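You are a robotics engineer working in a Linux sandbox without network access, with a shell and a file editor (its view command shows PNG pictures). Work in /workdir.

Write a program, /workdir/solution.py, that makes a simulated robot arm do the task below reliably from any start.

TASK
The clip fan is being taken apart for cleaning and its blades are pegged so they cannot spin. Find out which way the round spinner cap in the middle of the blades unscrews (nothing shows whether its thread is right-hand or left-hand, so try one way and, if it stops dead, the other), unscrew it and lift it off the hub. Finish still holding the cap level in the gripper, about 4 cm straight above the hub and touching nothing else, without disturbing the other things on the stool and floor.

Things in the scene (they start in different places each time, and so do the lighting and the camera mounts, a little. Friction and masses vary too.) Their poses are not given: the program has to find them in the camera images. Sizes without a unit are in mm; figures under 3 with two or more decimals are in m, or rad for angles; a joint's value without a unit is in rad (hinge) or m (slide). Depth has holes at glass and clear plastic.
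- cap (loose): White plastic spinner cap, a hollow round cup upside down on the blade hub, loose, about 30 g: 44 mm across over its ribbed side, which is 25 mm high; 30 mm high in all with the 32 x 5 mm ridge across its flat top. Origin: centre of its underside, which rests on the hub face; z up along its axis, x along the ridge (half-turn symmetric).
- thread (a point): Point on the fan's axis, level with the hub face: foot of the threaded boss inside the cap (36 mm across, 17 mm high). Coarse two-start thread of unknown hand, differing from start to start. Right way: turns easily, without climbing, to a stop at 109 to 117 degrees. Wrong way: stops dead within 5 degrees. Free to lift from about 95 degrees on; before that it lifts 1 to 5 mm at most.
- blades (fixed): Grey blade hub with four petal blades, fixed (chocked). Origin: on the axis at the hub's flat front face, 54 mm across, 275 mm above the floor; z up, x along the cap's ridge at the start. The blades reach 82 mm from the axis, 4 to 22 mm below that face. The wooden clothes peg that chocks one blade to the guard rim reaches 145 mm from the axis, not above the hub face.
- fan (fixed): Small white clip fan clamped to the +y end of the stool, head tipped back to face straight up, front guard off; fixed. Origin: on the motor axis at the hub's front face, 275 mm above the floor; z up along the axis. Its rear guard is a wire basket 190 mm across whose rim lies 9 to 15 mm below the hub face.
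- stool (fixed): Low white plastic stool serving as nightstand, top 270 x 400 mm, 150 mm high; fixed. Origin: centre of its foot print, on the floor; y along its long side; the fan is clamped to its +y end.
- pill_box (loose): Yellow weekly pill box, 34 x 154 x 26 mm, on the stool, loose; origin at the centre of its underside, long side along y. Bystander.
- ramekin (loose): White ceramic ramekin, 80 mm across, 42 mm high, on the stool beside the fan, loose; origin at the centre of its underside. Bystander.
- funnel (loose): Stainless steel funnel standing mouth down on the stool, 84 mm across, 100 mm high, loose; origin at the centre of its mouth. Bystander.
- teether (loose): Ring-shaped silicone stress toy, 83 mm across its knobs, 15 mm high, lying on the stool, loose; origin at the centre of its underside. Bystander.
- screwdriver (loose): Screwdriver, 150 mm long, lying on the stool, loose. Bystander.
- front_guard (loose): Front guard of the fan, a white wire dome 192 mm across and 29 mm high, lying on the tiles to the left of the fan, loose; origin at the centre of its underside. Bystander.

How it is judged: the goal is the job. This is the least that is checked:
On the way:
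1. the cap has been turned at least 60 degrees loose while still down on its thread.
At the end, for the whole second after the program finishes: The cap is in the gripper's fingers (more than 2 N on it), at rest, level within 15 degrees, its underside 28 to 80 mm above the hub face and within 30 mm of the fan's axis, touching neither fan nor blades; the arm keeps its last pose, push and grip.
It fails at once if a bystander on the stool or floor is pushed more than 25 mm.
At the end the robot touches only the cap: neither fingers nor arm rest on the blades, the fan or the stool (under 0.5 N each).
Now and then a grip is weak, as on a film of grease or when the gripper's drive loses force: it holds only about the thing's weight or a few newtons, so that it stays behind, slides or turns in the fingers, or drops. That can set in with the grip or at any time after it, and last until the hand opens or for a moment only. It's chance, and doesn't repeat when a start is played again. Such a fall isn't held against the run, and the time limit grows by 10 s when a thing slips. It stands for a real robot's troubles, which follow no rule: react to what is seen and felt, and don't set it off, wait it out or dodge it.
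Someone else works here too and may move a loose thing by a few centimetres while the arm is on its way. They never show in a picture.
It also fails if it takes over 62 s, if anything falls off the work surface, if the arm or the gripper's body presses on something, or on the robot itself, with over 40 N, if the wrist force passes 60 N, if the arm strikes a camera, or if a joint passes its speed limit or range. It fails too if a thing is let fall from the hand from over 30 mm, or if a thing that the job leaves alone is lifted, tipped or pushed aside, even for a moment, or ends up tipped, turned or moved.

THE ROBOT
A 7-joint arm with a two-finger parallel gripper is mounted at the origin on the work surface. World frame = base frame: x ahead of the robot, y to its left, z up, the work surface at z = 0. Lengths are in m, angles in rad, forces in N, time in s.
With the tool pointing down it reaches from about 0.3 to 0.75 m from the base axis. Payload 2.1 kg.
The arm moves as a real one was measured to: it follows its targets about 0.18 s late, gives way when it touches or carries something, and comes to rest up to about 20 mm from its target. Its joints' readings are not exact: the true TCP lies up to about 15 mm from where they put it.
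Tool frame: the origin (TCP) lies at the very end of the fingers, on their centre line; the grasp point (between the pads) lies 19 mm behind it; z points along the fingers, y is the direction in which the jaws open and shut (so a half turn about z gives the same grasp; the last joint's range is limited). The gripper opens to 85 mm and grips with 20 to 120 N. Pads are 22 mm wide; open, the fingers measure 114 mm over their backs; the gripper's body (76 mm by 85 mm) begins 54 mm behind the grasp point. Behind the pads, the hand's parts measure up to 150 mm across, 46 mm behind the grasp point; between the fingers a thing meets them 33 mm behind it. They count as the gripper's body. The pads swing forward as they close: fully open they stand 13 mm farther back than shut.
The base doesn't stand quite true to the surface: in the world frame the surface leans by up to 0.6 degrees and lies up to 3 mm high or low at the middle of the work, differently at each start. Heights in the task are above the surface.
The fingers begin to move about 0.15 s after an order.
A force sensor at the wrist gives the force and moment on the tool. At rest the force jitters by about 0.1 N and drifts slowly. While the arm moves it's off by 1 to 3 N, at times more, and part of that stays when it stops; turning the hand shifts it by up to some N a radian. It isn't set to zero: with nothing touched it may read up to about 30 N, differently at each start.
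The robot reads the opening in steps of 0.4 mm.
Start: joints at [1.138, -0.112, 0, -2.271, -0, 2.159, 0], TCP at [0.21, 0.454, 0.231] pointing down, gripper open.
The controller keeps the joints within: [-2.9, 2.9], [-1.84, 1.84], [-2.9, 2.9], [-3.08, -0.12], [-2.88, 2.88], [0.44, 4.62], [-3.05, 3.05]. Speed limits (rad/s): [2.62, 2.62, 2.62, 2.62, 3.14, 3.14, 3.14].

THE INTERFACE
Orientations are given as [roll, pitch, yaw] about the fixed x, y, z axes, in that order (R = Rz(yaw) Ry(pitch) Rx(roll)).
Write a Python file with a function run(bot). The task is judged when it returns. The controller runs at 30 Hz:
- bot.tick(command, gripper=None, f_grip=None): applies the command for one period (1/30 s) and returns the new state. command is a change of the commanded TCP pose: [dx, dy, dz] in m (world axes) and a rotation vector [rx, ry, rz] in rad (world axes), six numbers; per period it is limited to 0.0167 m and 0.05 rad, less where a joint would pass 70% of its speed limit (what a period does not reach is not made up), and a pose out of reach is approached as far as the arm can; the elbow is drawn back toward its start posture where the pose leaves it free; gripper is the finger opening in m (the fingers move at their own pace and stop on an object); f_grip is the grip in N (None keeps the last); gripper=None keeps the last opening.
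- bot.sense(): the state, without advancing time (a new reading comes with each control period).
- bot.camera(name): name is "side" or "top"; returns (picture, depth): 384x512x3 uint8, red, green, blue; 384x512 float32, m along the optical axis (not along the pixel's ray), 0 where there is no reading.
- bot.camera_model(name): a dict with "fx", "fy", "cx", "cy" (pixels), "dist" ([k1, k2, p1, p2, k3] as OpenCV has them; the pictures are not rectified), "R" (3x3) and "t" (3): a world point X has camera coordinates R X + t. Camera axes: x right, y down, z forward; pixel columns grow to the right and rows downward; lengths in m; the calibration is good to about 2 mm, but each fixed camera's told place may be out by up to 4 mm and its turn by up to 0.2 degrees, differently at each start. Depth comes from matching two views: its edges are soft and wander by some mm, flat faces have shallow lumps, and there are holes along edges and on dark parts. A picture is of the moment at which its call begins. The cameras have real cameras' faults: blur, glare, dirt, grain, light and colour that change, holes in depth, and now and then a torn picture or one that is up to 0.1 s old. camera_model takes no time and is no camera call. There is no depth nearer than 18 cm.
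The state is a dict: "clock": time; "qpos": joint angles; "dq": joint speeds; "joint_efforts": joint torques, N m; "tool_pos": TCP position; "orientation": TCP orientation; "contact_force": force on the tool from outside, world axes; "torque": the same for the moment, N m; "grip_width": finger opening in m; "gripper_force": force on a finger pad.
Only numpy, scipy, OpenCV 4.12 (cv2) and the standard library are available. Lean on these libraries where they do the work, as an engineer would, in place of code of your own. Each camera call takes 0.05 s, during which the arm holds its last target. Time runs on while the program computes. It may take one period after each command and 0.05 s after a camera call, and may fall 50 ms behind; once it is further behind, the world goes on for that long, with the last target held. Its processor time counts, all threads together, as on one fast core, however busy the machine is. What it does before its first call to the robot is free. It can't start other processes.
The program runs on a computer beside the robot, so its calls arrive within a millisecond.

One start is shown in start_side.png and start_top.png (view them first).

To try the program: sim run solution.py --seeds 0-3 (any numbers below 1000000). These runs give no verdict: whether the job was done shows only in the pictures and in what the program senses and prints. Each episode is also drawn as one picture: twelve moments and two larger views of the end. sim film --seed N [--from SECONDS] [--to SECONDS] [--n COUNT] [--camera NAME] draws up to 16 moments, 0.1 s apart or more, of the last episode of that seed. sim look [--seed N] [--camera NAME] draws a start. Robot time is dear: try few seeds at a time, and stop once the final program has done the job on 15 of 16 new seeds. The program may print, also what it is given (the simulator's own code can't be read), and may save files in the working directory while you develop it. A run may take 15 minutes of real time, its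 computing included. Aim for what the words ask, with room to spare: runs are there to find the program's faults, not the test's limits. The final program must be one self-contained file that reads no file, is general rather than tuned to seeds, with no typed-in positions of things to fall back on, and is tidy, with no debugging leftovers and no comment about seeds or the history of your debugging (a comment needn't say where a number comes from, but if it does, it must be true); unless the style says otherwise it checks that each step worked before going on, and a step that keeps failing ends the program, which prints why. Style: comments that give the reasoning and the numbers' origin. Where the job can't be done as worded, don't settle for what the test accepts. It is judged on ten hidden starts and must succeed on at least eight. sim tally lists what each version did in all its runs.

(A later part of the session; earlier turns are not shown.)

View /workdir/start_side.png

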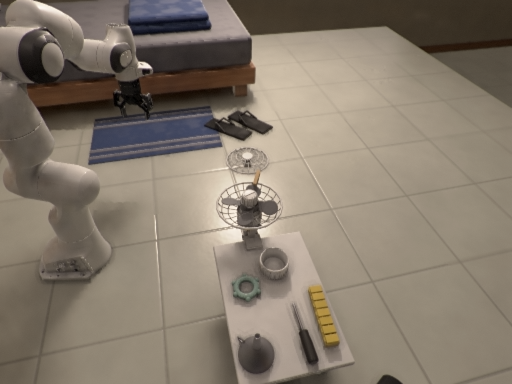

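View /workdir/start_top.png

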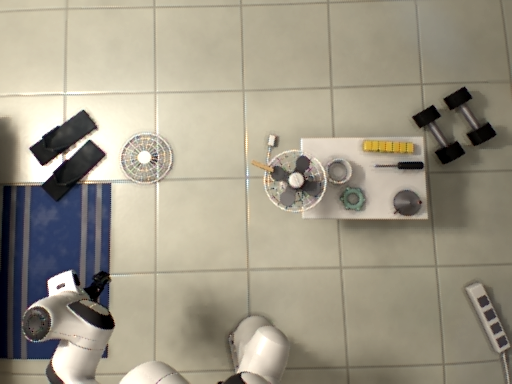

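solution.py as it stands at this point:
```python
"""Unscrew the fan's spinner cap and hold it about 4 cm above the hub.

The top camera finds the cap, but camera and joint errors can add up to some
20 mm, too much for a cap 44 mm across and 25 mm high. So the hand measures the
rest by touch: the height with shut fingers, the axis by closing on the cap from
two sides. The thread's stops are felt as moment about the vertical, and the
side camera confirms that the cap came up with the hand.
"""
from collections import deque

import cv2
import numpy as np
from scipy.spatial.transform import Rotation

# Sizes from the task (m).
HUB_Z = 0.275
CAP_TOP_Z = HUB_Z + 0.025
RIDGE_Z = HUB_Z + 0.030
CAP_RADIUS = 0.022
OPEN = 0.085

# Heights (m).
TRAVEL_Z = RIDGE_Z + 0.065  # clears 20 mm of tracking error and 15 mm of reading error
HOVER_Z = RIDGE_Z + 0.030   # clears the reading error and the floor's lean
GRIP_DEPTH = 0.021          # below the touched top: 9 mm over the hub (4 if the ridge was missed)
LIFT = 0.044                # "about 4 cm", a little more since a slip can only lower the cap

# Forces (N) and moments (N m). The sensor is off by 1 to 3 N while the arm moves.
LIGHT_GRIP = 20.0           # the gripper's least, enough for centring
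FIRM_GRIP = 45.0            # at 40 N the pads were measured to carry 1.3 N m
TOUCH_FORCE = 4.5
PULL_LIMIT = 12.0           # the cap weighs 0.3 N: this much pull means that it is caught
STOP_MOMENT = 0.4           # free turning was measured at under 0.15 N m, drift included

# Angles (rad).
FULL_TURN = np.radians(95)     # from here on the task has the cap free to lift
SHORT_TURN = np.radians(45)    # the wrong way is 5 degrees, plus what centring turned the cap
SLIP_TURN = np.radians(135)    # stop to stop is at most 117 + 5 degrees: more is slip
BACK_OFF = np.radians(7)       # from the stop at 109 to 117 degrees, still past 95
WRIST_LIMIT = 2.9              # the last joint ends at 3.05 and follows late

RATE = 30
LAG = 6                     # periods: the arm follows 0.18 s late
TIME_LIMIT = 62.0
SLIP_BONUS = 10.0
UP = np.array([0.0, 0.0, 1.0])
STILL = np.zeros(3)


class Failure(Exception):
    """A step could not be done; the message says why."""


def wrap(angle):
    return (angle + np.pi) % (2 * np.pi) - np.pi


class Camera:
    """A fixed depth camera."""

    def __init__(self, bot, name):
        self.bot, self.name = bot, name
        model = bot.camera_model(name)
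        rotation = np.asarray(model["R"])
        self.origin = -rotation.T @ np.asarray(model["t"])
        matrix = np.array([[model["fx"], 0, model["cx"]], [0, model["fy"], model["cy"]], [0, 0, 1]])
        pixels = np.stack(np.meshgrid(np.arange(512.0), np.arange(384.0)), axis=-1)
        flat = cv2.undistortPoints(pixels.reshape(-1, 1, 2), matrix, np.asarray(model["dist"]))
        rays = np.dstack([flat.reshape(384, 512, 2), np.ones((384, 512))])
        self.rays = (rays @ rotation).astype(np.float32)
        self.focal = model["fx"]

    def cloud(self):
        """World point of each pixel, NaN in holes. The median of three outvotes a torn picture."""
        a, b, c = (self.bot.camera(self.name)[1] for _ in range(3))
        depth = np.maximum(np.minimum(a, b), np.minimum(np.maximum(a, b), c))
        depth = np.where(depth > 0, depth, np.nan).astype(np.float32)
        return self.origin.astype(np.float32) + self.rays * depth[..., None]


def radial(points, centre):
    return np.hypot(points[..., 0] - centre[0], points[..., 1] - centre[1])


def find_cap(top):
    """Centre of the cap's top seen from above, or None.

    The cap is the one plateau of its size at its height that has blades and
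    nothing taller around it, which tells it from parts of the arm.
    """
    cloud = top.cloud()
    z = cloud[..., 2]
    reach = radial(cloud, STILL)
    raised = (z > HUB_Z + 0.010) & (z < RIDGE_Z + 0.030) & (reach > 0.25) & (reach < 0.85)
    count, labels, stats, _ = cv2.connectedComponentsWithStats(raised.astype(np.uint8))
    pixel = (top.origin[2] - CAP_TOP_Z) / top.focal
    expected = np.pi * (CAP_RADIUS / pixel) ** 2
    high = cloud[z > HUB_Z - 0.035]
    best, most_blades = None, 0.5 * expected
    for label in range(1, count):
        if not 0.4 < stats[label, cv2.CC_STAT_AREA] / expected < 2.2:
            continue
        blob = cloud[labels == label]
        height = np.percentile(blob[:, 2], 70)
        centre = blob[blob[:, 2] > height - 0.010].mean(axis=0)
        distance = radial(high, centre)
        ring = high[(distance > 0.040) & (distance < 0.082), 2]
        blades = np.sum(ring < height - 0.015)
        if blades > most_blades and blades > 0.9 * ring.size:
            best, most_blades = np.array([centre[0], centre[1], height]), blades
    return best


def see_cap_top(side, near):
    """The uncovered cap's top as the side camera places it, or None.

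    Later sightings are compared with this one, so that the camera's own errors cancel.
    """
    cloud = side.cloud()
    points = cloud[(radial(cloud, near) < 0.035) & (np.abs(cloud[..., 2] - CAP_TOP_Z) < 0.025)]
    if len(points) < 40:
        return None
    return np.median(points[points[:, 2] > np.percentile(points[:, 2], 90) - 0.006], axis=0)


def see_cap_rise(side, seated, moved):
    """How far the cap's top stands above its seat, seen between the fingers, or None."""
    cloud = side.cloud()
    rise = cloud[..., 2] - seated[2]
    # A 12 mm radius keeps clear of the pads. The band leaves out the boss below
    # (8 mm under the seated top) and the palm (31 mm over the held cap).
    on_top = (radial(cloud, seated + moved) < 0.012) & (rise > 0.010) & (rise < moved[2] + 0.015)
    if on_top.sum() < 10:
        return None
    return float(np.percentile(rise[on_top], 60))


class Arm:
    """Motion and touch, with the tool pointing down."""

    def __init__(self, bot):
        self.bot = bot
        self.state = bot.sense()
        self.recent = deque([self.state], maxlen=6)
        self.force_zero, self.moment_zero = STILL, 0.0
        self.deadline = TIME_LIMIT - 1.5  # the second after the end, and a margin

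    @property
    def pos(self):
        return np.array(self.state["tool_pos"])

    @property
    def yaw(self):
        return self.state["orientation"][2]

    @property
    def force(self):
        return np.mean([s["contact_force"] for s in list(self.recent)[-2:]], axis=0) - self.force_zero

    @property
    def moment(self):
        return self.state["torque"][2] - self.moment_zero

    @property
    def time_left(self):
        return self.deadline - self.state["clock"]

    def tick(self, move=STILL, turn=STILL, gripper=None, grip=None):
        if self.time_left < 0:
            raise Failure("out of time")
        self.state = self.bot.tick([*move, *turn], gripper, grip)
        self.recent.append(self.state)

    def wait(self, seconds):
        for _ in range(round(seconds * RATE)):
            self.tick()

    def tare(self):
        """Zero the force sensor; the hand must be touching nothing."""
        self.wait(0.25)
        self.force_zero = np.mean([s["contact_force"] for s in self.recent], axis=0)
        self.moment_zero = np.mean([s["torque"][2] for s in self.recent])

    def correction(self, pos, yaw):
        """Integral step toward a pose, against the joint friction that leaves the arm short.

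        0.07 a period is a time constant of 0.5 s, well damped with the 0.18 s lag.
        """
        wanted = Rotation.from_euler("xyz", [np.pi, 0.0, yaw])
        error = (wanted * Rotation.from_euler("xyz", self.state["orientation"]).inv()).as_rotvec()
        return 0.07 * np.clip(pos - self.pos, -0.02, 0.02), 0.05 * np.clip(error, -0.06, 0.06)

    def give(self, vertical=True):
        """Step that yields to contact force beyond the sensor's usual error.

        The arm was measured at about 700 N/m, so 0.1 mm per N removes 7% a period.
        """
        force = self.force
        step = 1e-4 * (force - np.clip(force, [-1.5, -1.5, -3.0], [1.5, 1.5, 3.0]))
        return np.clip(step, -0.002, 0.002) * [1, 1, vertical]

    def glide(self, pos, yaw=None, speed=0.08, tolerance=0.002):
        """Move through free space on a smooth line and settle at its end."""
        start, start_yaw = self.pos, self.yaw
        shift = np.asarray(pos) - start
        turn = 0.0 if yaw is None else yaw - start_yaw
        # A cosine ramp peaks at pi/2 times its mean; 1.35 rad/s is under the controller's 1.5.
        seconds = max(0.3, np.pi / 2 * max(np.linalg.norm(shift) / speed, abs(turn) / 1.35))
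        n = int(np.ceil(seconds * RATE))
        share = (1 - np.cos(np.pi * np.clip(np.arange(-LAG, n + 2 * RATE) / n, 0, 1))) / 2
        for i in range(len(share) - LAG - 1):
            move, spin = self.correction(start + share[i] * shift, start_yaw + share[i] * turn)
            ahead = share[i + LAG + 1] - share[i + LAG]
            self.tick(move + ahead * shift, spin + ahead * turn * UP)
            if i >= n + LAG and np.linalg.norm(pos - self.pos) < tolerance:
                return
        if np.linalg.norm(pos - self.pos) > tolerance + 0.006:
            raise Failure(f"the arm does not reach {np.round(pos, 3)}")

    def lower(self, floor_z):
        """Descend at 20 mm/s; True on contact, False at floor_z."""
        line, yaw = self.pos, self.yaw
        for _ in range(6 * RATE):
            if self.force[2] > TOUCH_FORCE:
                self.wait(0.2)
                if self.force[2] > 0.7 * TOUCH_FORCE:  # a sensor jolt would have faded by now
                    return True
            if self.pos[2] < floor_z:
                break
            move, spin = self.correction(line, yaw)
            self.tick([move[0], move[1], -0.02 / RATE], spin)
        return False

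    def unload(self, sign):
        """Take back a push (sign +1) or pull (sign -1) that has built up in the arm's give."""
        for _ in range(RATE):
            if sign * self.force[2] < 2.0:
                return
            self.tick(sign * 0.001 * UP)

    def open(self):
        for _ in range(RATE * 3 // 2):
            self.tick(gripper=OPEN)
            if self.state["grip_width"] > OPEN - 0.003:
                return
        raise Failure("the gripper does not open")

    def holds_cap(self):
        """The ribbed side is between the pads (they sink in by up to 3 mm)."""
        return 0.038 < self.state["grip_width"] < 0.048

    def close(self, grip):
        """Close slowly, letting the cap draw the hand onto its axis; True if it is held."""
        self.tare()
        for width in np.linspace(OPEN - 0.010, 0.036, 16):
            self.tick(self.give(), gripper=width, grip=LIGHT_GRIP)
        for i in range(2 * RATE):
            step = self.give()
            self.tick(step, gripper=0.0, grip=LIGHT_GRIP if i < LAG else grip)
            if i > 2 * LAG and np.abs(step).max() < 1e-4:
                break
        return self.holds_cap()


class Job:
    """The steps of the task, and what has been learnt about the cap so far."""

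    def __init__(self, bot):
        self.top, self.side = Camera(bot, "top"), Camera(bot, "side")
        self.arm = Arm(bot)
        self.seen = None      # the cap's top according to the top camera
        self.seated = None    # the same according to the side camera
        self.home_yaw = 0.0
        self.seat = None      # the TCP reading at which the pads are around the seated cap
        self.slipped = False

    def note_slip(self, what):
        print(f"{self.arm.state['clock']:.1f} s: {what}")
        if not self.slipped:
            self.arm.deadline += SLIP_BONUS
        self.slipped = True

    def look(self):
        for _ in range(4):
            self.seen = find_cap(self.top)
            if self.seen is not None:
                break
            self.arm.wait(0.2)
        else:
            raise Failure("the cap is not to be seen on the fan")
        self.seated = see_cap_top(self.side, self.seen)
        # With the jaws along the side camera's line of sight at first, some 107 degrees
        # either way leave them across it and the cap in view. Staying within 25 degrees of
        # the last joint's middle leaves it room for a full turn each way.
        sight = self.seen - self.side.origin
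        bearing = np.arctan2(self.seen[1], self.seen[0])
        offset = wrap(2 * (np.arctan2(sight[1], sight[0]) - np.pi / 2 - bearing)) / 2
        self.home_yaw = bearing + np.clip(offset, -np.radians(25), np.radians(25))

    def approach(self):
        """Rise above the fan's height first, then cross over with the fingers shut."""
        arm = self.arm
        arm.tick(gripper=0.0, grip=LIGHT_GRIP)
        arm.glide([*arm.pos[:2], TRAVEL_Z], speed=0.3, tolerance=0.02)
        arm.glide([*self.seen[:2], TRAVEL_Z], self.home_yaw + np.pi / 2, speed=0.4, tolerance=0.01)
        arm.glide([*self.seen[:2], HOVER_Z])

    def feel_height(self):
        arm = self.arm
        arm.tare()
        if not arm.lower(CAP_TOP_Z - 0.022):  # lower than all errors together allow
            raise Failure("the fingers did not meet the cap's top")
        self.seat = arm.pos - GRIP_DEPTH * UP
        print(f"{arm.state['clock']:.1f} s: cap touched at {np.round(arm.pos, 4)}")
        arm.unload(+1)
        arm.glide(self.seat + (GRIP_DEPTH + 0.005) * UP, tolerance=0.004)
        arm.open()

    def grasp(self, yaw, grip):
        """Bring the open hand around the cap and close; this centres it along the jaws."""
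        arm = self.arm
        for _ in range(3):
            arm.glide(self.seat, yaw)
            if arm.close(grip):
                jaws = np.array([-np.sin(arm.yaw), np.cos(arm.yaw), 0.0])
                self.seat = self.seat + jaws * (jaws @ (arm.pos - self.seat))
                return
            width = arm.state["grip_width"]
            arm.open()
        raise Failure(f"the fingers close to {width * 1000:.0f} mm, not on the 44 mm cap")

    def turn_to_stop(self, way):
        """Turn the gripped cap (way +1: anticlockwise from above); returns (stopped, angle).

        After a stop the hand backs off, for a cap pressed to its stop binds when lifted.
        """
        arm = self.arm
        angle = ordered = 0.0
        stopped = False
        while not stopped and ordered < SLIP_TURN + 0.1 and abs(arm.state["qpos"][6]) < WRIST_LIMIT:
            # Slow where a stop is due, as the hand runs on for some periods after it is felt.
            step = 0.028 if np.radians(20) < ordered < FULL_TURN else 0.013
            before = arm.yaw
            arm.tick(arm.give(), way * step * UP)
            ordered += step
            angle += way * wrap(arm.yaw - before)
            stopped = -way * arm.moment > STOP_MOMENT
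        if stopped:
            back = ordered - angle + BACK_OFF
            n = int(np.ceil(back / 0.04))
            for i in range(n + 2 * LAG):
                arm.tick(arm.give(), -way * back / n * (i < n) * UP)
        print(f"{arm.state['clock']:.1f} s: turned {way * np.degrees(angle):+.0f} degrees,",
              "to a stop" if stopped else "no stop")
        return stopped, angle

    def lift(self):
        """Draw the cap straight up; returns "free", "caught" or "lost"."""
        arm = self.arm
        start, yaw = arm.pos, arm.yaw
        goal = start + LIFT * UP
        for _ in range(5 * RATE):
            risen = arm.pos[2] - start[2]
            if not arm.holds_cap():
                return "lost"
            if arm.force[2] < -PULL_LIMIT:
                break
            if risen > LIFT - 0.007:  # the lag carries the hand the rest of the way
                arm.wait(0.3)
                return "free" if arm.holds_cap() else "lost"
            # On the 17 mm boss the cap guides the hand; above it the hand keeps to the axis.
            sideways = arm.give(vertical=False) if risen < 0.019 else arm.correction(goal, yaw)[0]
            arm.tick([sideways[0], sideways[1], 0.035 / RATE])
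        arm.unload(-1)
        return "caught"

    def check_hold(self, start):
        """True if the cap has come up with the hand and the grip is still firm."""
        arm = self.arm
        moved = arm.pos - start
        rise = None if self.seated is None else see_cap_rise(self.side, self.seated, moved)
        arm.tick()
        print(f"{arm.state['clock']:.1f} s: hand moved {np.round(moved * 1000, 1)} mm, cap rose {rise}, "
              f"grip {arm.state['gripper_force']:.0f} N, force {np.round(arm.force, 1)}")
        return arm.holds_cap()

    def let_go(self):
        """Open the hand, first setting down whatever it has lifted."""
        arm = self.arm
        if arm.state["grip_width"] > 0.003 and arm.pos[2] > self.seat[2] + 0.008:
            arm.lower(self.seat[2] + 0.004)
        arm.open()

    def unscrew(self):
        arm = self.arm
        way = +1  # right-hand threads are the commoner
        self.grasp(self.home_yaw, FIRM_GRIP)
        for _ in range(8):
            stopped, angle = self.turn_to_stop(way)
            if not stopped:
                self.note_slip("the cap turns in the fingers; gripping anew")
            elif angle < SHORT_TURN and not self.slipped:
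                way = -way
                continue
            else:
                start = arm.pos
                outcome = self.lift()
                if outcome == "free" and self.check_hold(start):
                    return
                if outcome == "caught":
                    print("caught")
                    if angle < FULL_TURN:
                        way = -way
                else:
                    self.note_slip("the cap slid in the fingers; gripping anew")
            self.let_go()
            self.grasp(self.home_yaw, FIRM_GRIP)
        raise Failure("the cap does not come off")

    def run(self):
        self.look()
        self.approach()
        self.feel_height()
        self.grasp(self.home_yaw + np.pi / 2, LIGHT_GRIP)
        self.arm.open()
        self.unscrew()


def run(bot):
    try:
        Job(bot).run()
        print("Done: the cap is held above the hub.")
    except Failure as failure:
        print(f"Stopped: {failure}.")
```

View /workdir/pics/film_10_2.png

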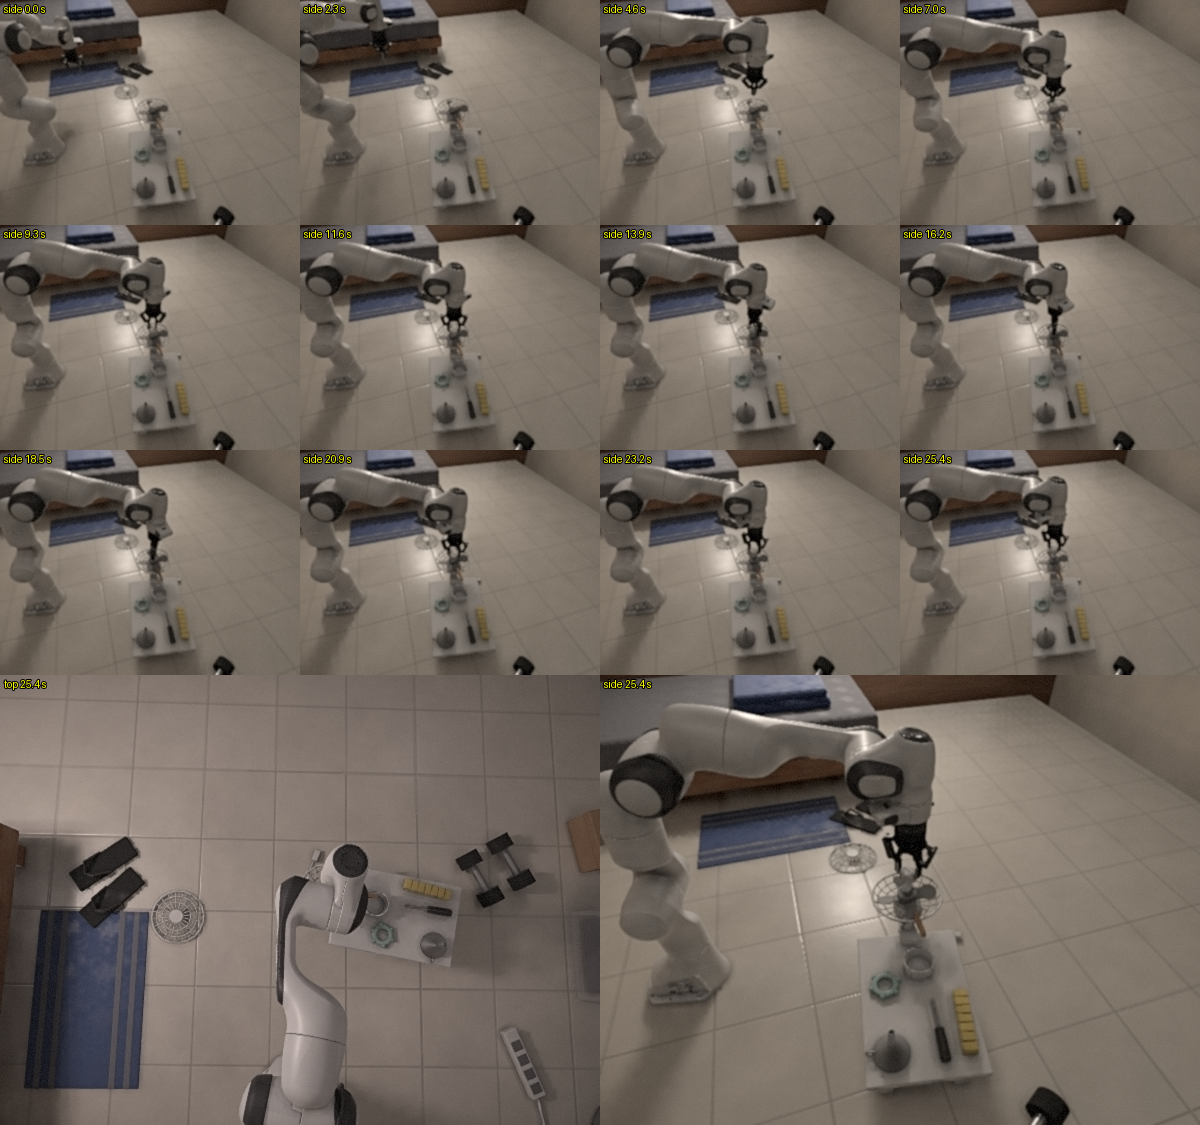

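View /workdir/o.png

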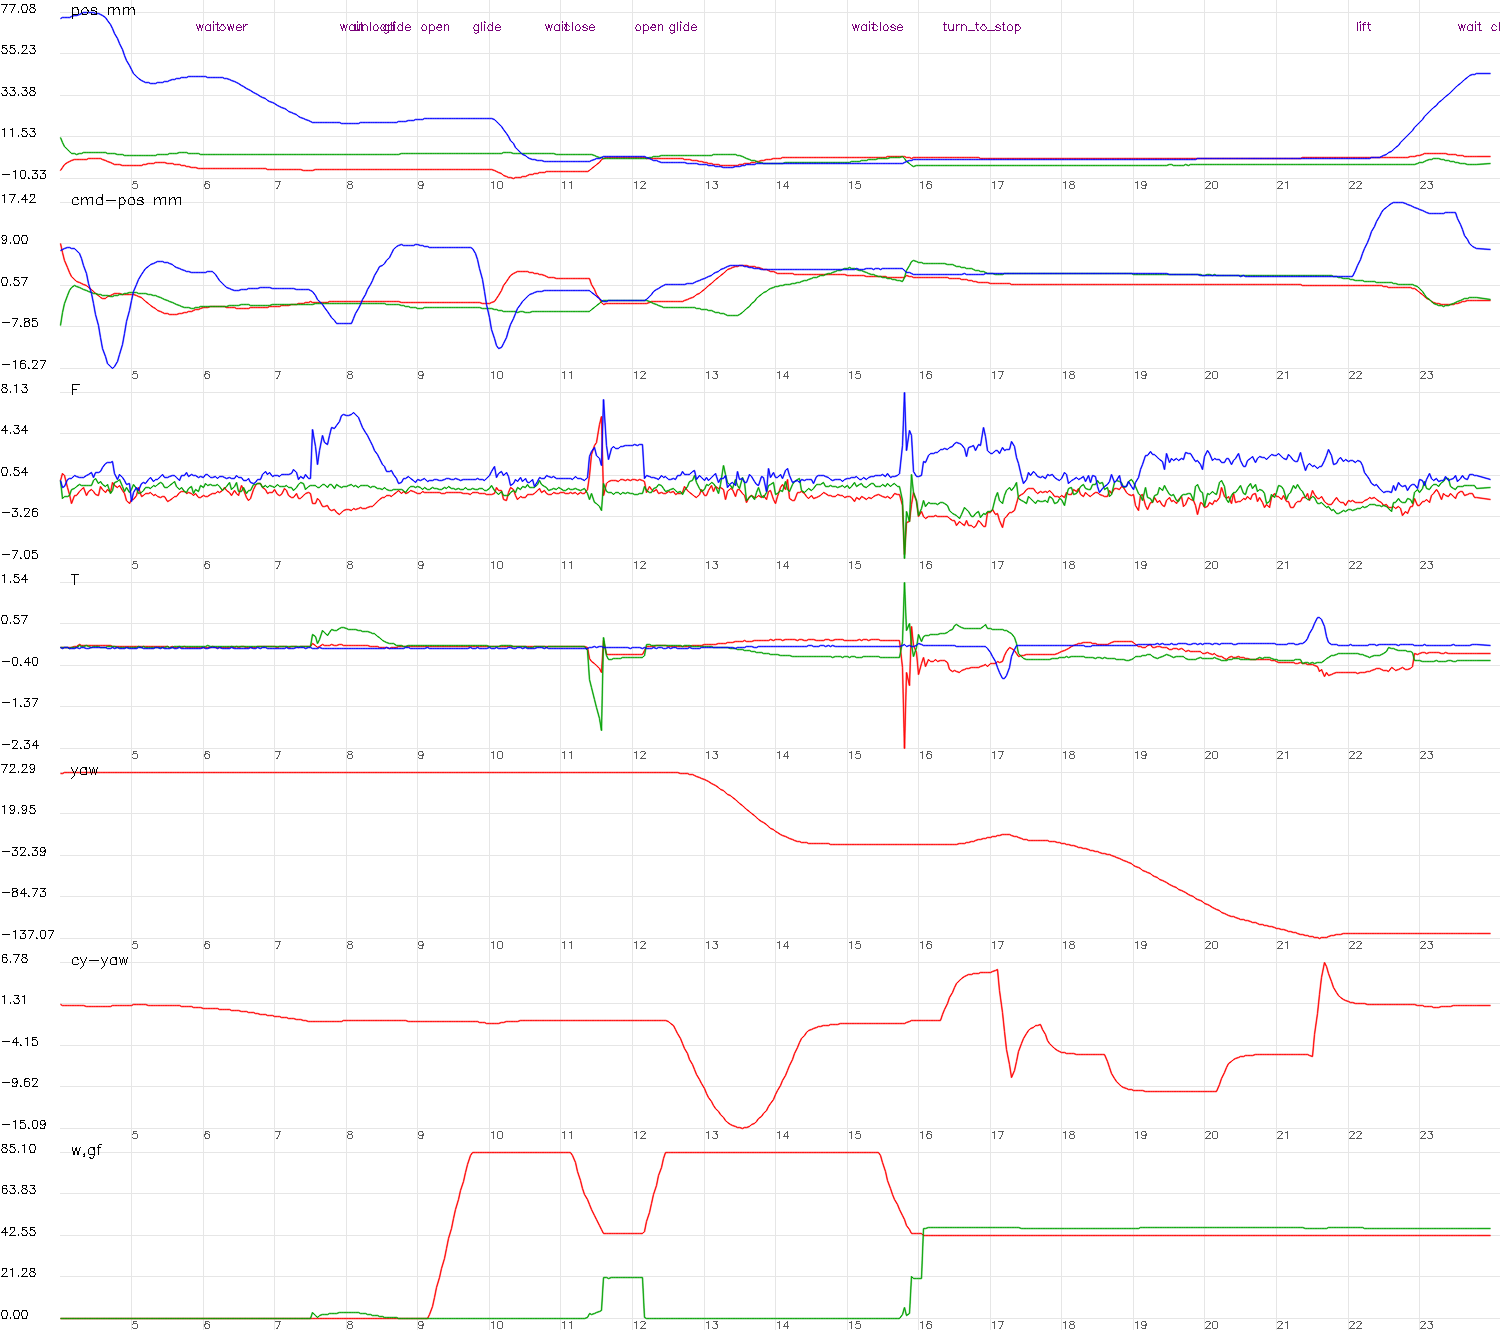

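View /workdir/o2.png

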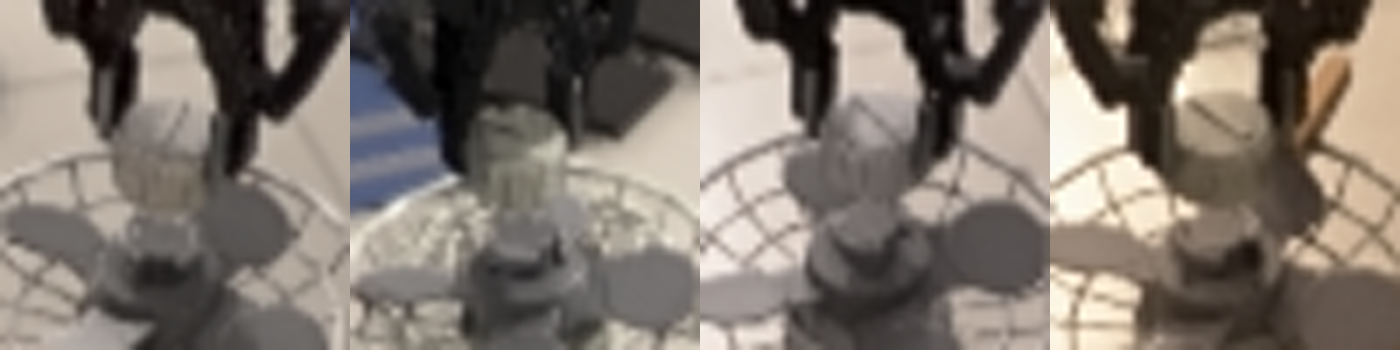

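```bash
cd /workdir; python - <<'E'
s=open('solution.py').read()
a=s.index('    def lift(self):');b=s.index('    def run(self):')
s=s[:a]+'''    def lift(self):
        """Draw the cap straight up to its place over the hub; returns "free", "caught" or "lost"."""
        arm = self.arm
        goal, yaw = self.hub_grip + LIFT * UP, arm.yaw
        for _ in range(5 * RATE):
            height = arm.pos[2] - self.hub_grip[2]
            if not arm.holds_cap():
                return "lost"
            if arm.force[2] < -PULL_LIMIT:
                break
            if height > LIFT - 0.007:  # the lag carries the hand the rest of the way
                arm.wait(0.3)
                return "free"
            # On the 17 mm boss the cap guides the hand; above it the hand keeps to the axis.
            sideways = arm.give(vertical=False) if height < 0.019 else arm.correction(goal, yaw)[0]
            arm.tick([sideways[0], sideways[1], 0.035 / RATE])
        arm.unload(-1)
        return "caught"

    def hold_is_good(self):
        """True if the cap has come up with the hand and is still firmly gripped."""
        arm = self.arm
        # A finger hides the cap's top when the jaws point near the side camera.
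        skew = wrap(2 * (arm.yaw - self.home_yaw - np.pi / 2)) / 2
        if abs(skew) > np.radians(50) and arm.holds_cap():
            across = self.home_yaw + np.copysign(np.pi / 2, wrap(arm.yaw - self.home_yaw))
            arm.glide(self.hub_grip + LIFT * UP, across, tolerance=0.004)
        moved = arm.pos - self.hub_grip
        rise = see_cap_rise(self.side, self.seated, moved)
        arm.tick()
        grip = arm.state["gripper_force"]
        seen = "its top is not seen" if rise is None else f"the cap {rise * 1000:.0f} mm"
        self.say(f"the hand rose {moved[2] * 1000:.0f} mm, {seen}; grip {grip:.0f} N")
        # The camera was measured to agree with the hand within 4 mm. Without a sighting
        # the opening has to do: nothing but the cap can hold the fingers apart up here.
        slid = rise is not None and rise < moved[2] - 0.006
        return arm.holds_cap() and grip > FIRM_GRIP / 2 and not slid

    def set_down(self, yaw):
        """Put back whatever the hand has lifted, turned as it came off, and open."""
        arm = self.arm
        if arm.state["grip_width"] > 0.003 and arm.pos[2] > self.seat[2] + 0.006:
            if abs(wrap(arm.yaw - yaw)) > 0.1:
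                arm.glide(arm.pos, yaw, tolerance=0.004)
            arm.lower(self.hub_grip[2] + 0.004)
        arm.open()

    def find_again(self):
        """Move the grip to where the slipped cap now lies."""
        arm = self.arm
        arm.glide(self.hub_grip + (GRIP_DEPTH + 0.035) * UP, tolerance=0.006)
        top = see_cap_top(self.side, self.seated)
        print('refound', None if top is None else np.round((top - self.seated) * 1000, 1))
        if top is None:
            raise Failure("the cap has fallen off the hub")
        self.seat = self.hub_grip + max(top[2] - self.seated[2], 0.0) * UP

    def unscrew(self):
        """Turn to a stop and lift, until the cap is off and well held.

        Only the first short stop is taken as the wrong way outright. After a slip the
        cap's angle is unknown, and a trial lift tells the loose end from the tight one.
        """
        arm = self.arm
        way = +1  # right-hand threads are the commoner
        stopped, angle = self.turn_to_stop(way)
        if stopped and angle < SHORT_TURN:
            way = -way
            stopped, angle = self.turn_to_stop(way)
        for _ in range(ATTEMPTS):
            if stopped:
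                yaw = self.home_yaw + wrap(arm.yaw - self.home_yaw)
                outcome = self.lift()
                if outcome == "free" and self.hold_is_good():
                    return
                if outcome != "caught":
                    self.note_slip("the cap slid in the fingers")
                    self.set_down(yaw)
                    self.find_again()
                    self.grasp(yaw, FIRM_GRIP)
                    angle = None
                    continue
                self.say("the cap is still on its thread")
                if angle is not None and angle < FULL_TURN:
                    way = -way
            else:
                self.note_slip("the cap turns in the fingers")
            arm.open()
            self.seat = self.hub_grip
            self.grasp(self.home_yaw, FIRM_GRIP)
            stopped, angle = self.turn_to_stop(way)
        raise Failure(f"the cap is not off after {ATTEMPTS} attempts")

'''+s[b:]
s=s.replace('''        self.arm.open()
        self.unscrew()''','''        self.arm.open()
        self.grasp(self.home_yaw, FIRM_GRIP)
        self.hub_grip = self.arm.pos
        self.unscrew()''')
s=s.replace('''    def note_slip(self, what):
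        print(f"{self.arm.state['clock']:.1f} s: {what}")
''','''    def say(self, what):
        print(f"{self.arm.state['clock']:.1f} s: {what}")

    def note_slip(self, what):
        self.say(f"{what}; gripping anew")
''')
s=s.replace("SLIP_BONUS = 10.0\n","SLIP_BONUS = 10.0\nATTEMPTS = 6\n")
s=s.replace("(np.abs(cloud[..., 2] - CAP_TOP_Z) < 0.025)","(cloud[..., 2] > HUB_Z) & (cloud[..., 2] < RIDGE_Z + 0.030)")
s=s.replace('''        self.slipped = False
''','''        self.hub_grip = None
        self.slipped = False
''',1)
s=s.replace('''        arm = self.arm
        start, start_yaw = self.pos, self.yaw''','XX')
open('solution.py','w').write(s)
E
cat > inj_drop.txt <<'E'

def inject(s,tag,c,g,f):
    # one drop: slacken the fingers a little at a random moment near/after the top of the lift
    st=s.log[-1] if s.log else None
    if tag=='lift' and not hasattr(s,'z0'): s.z0=st['tool_pos'][2];s.n=0
    if hasattr(s,'z0') and s.n<9 and (s.n or st['tool_pos'][2]>s.z0+.034):
        s.n+=1; g=0.046 if s.n<9 else 0.0
    return c,g,f
E
cat solution.py wrap.txt inj_drop.txt > dev.py; sim run dev.py --seeds 4-7
```

```text
seed 4: ran (32.29 s, 0.12 s of it while the program computed)
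  peaks (forces smoothed over 0.04 s; joint_speed as a share of its limit): {'wrist_N': 6.98, 'joint_speed': 0.41}
  printed:
    7.4 s: cap touched at [ 0.644  -0.0445  0.3158]
    19.8 s: turned +120 degrees, to a stop
    21.7 s: the hand rose 45 mm, its top is not seen; grip 0 N
    21.7 s: the cap slid in the fingers; gripping anew
    refound [0.6 0.8 0.6]
    30.8 s: the hand rose 45 mm, the cap 41 mm; grip 46 N
    Done: the cap is held above the hub.
    log 60772
seed 5: ran (36.62 s, 0.07 s of it while the program computed)
  peaks (forces smoothed over 0.04 s; joint_speed as a share of its limit): {'wrist_N': 10.64, 'joint_speed': 0.42}
  printed:
    6.8 s: cap touched at [0.5774 0.0402 0.3095]
    16.0 s: turned +15 degrees, to a stop
    20.5 s: turned -123 degrees, to a stop
    22.4 s: the hand rose 46 mm, its top is not seen; grip 0 N
    22.4 s: the cap slid in the fingers; gripping anew
    refound [  2.2   1.8 -13.1]
    Stopped: the fingers close to 31 mm, not on the 44 mm cap.
    log 59051
seed 6: ran (35.01 s, 0.06 s of it while the program computed)
  peaks (forces smoothed over 0.04 s; joint_speed as a share of its limit): {'wrist_N': 9.0, 'joint_speed': 0.41}
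  printed:
    7.7 s: cap touched at [ 0.6039 -0.0891  0.3148]
    16.7 s: turned +7 degrees, to a stop
    20.6 s: turned -110 degrees, to a stop
    22.5 s: the hand rose 45 mm, the cap 14 mm; grip 0 N
    22.5 s: the cap slid in the fingers; gripping anew
    refound [ -0.6   5.8 -13.5]
    Stopped: the fingers close to 34 mm, not on the 44 mm cap.
    log 60427
seed 7: ran (30.55 s, 0.05 s of it while the program computed)
  peaks (forces smoothed over 0.04 s; joint_speed as a share of its limit): {'wrist_N': 6.25, 'joint_speed': 0.41}
  printed:
    6.5 s: cap touched at [0.5884 0.0652 0.3146]
    19.2 s: turned +128 degrees, to a stop
    21.1 s: the hand rose 45 mm, the cap 12 mm; grip 0 N
    21.1 s: the cap slid in the fingers; gripping anew
    refound [-2.8  0.7 -0.9]
    29.1 s: the hand rose 44 mm, the cap 45 mm; grip 46 N
    Done: the cap is held above the hub.
    log 59996
seed 4 drawn, picture: /workdir/pics/film_14_4.png
seed 5 drawn, picture: /workdir/pics/film_14_5.png
seed 6 drawn, picture: /workdir/pics/film_14_6.png
seed 7 drawn, picture: /workdir/pics/film_14_7.png
4 run
```

```bash
cd /workdir; sim film --seed 5 --from 21.2 --to 23 --n 12; sim film --seed 6 --from 21.3 --to 23 --n 12; python pl.py data/r60772.pkl o.png 19
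```

View /workdir/pics/film_14_5.png

View /workdir/pics/film_14_6.png

View /workdir/o.png

```text
picture: /workdir/pics/part_0_5.png
picture: /workdir/pics/part_1_6.png
```

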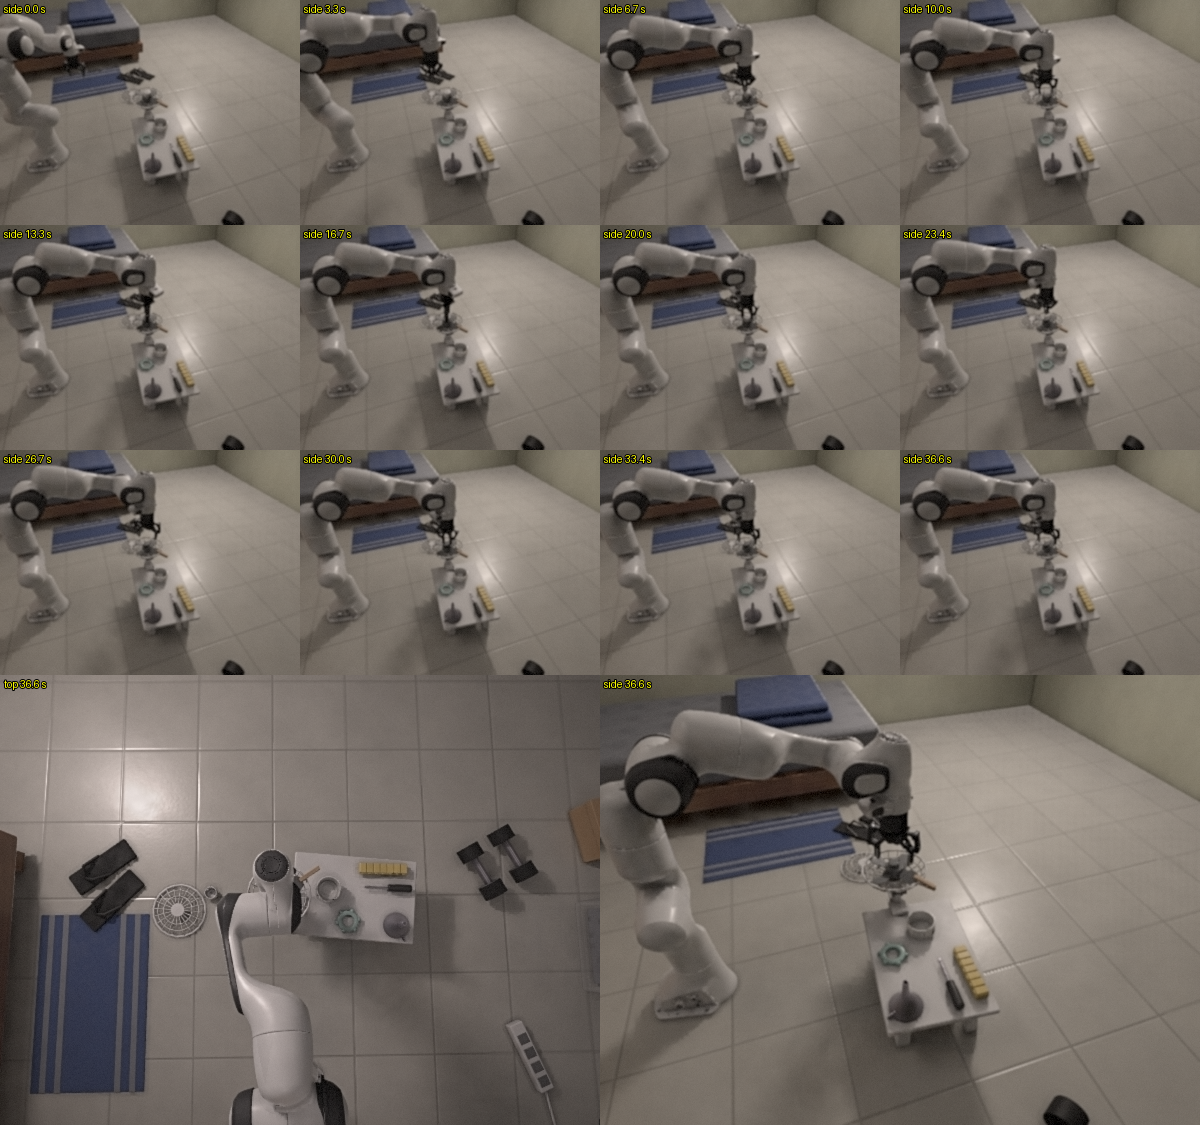

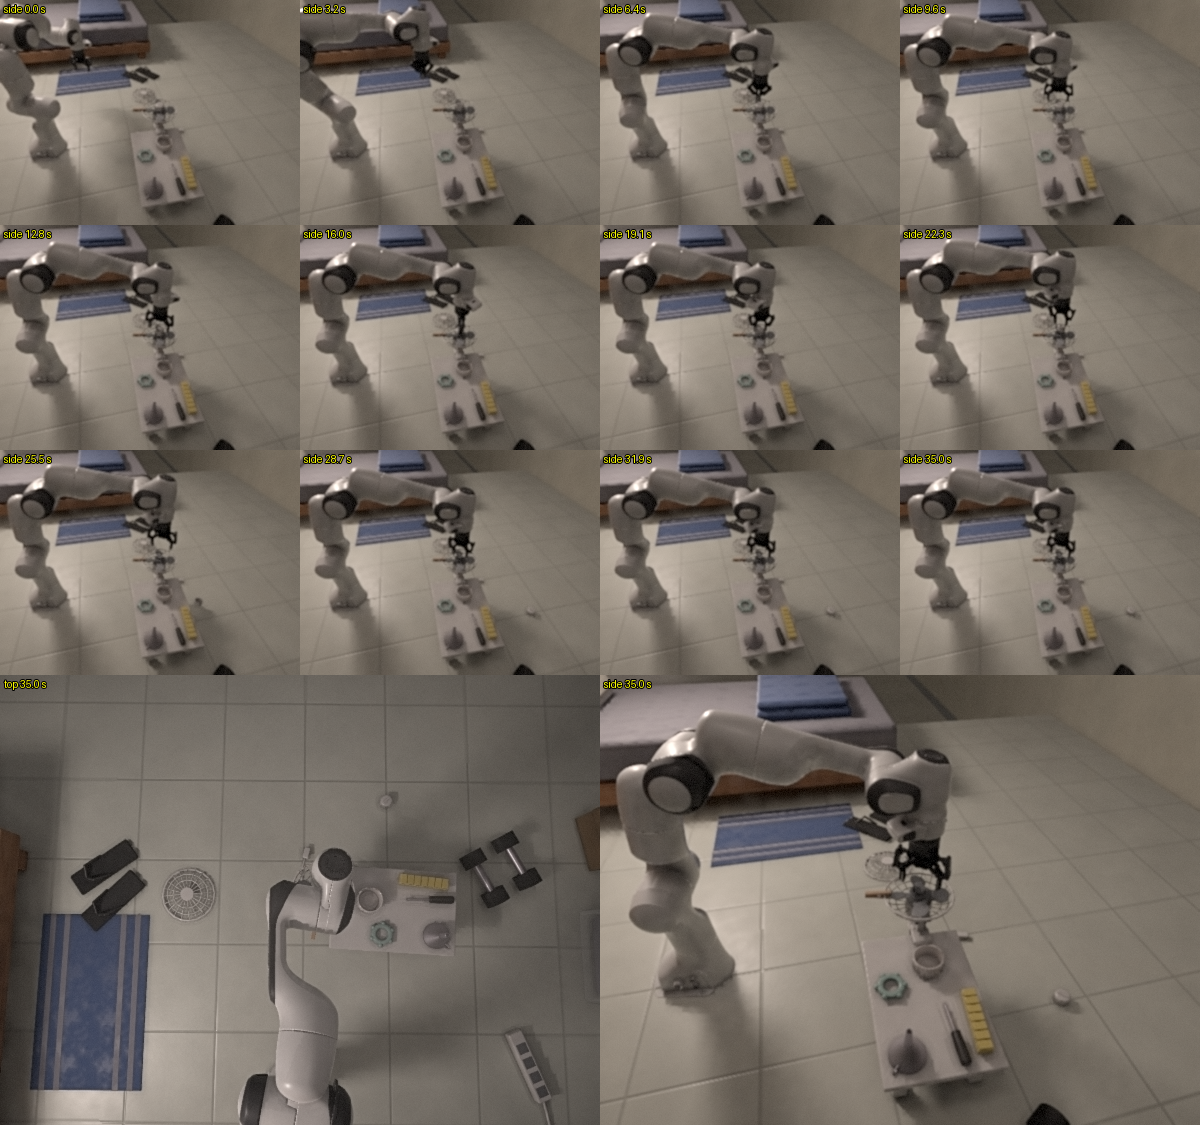

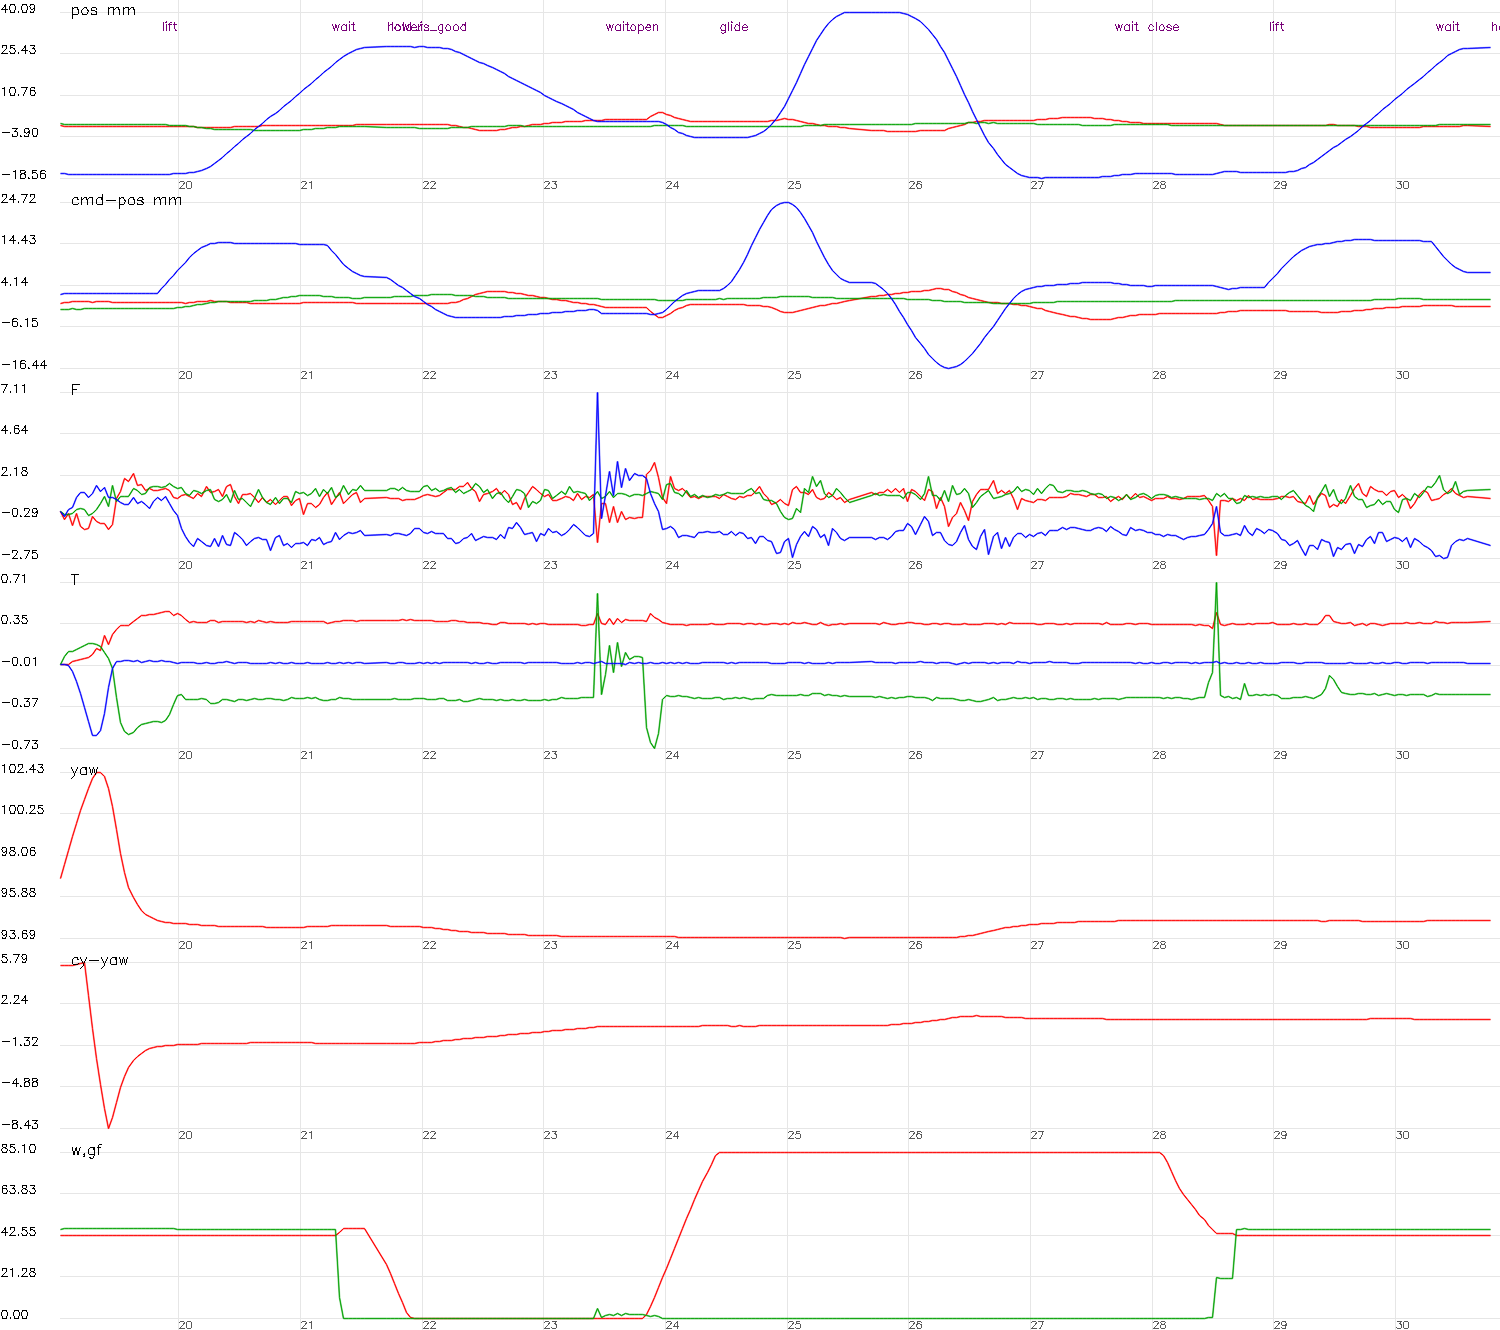

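```bash
cd /workdir; sim film --seed 5 --from 22.2 --to 25.2 --n 16; sim film --seed 6 --from 22.3 --to 25.3 --n 16; python - <<'E'
import cv2,glob
for f in sorted(glob.glob('pics/part*')):print(f,cv2.imread(f).shape)
E
```

View /workdir/pics/part_1_6.png

```text
picture: /workdir/pics/part_2_5.png
picture: /workdir/pics/part_3_6.png
pics/part_0_5.png (675, 1200, 3)
pics/part_1_6.png (675, 1200, 3)
pics/part_2_5.png (900, 1200, 3)
pics/part_3_6.png (900, 1200, 3)
```

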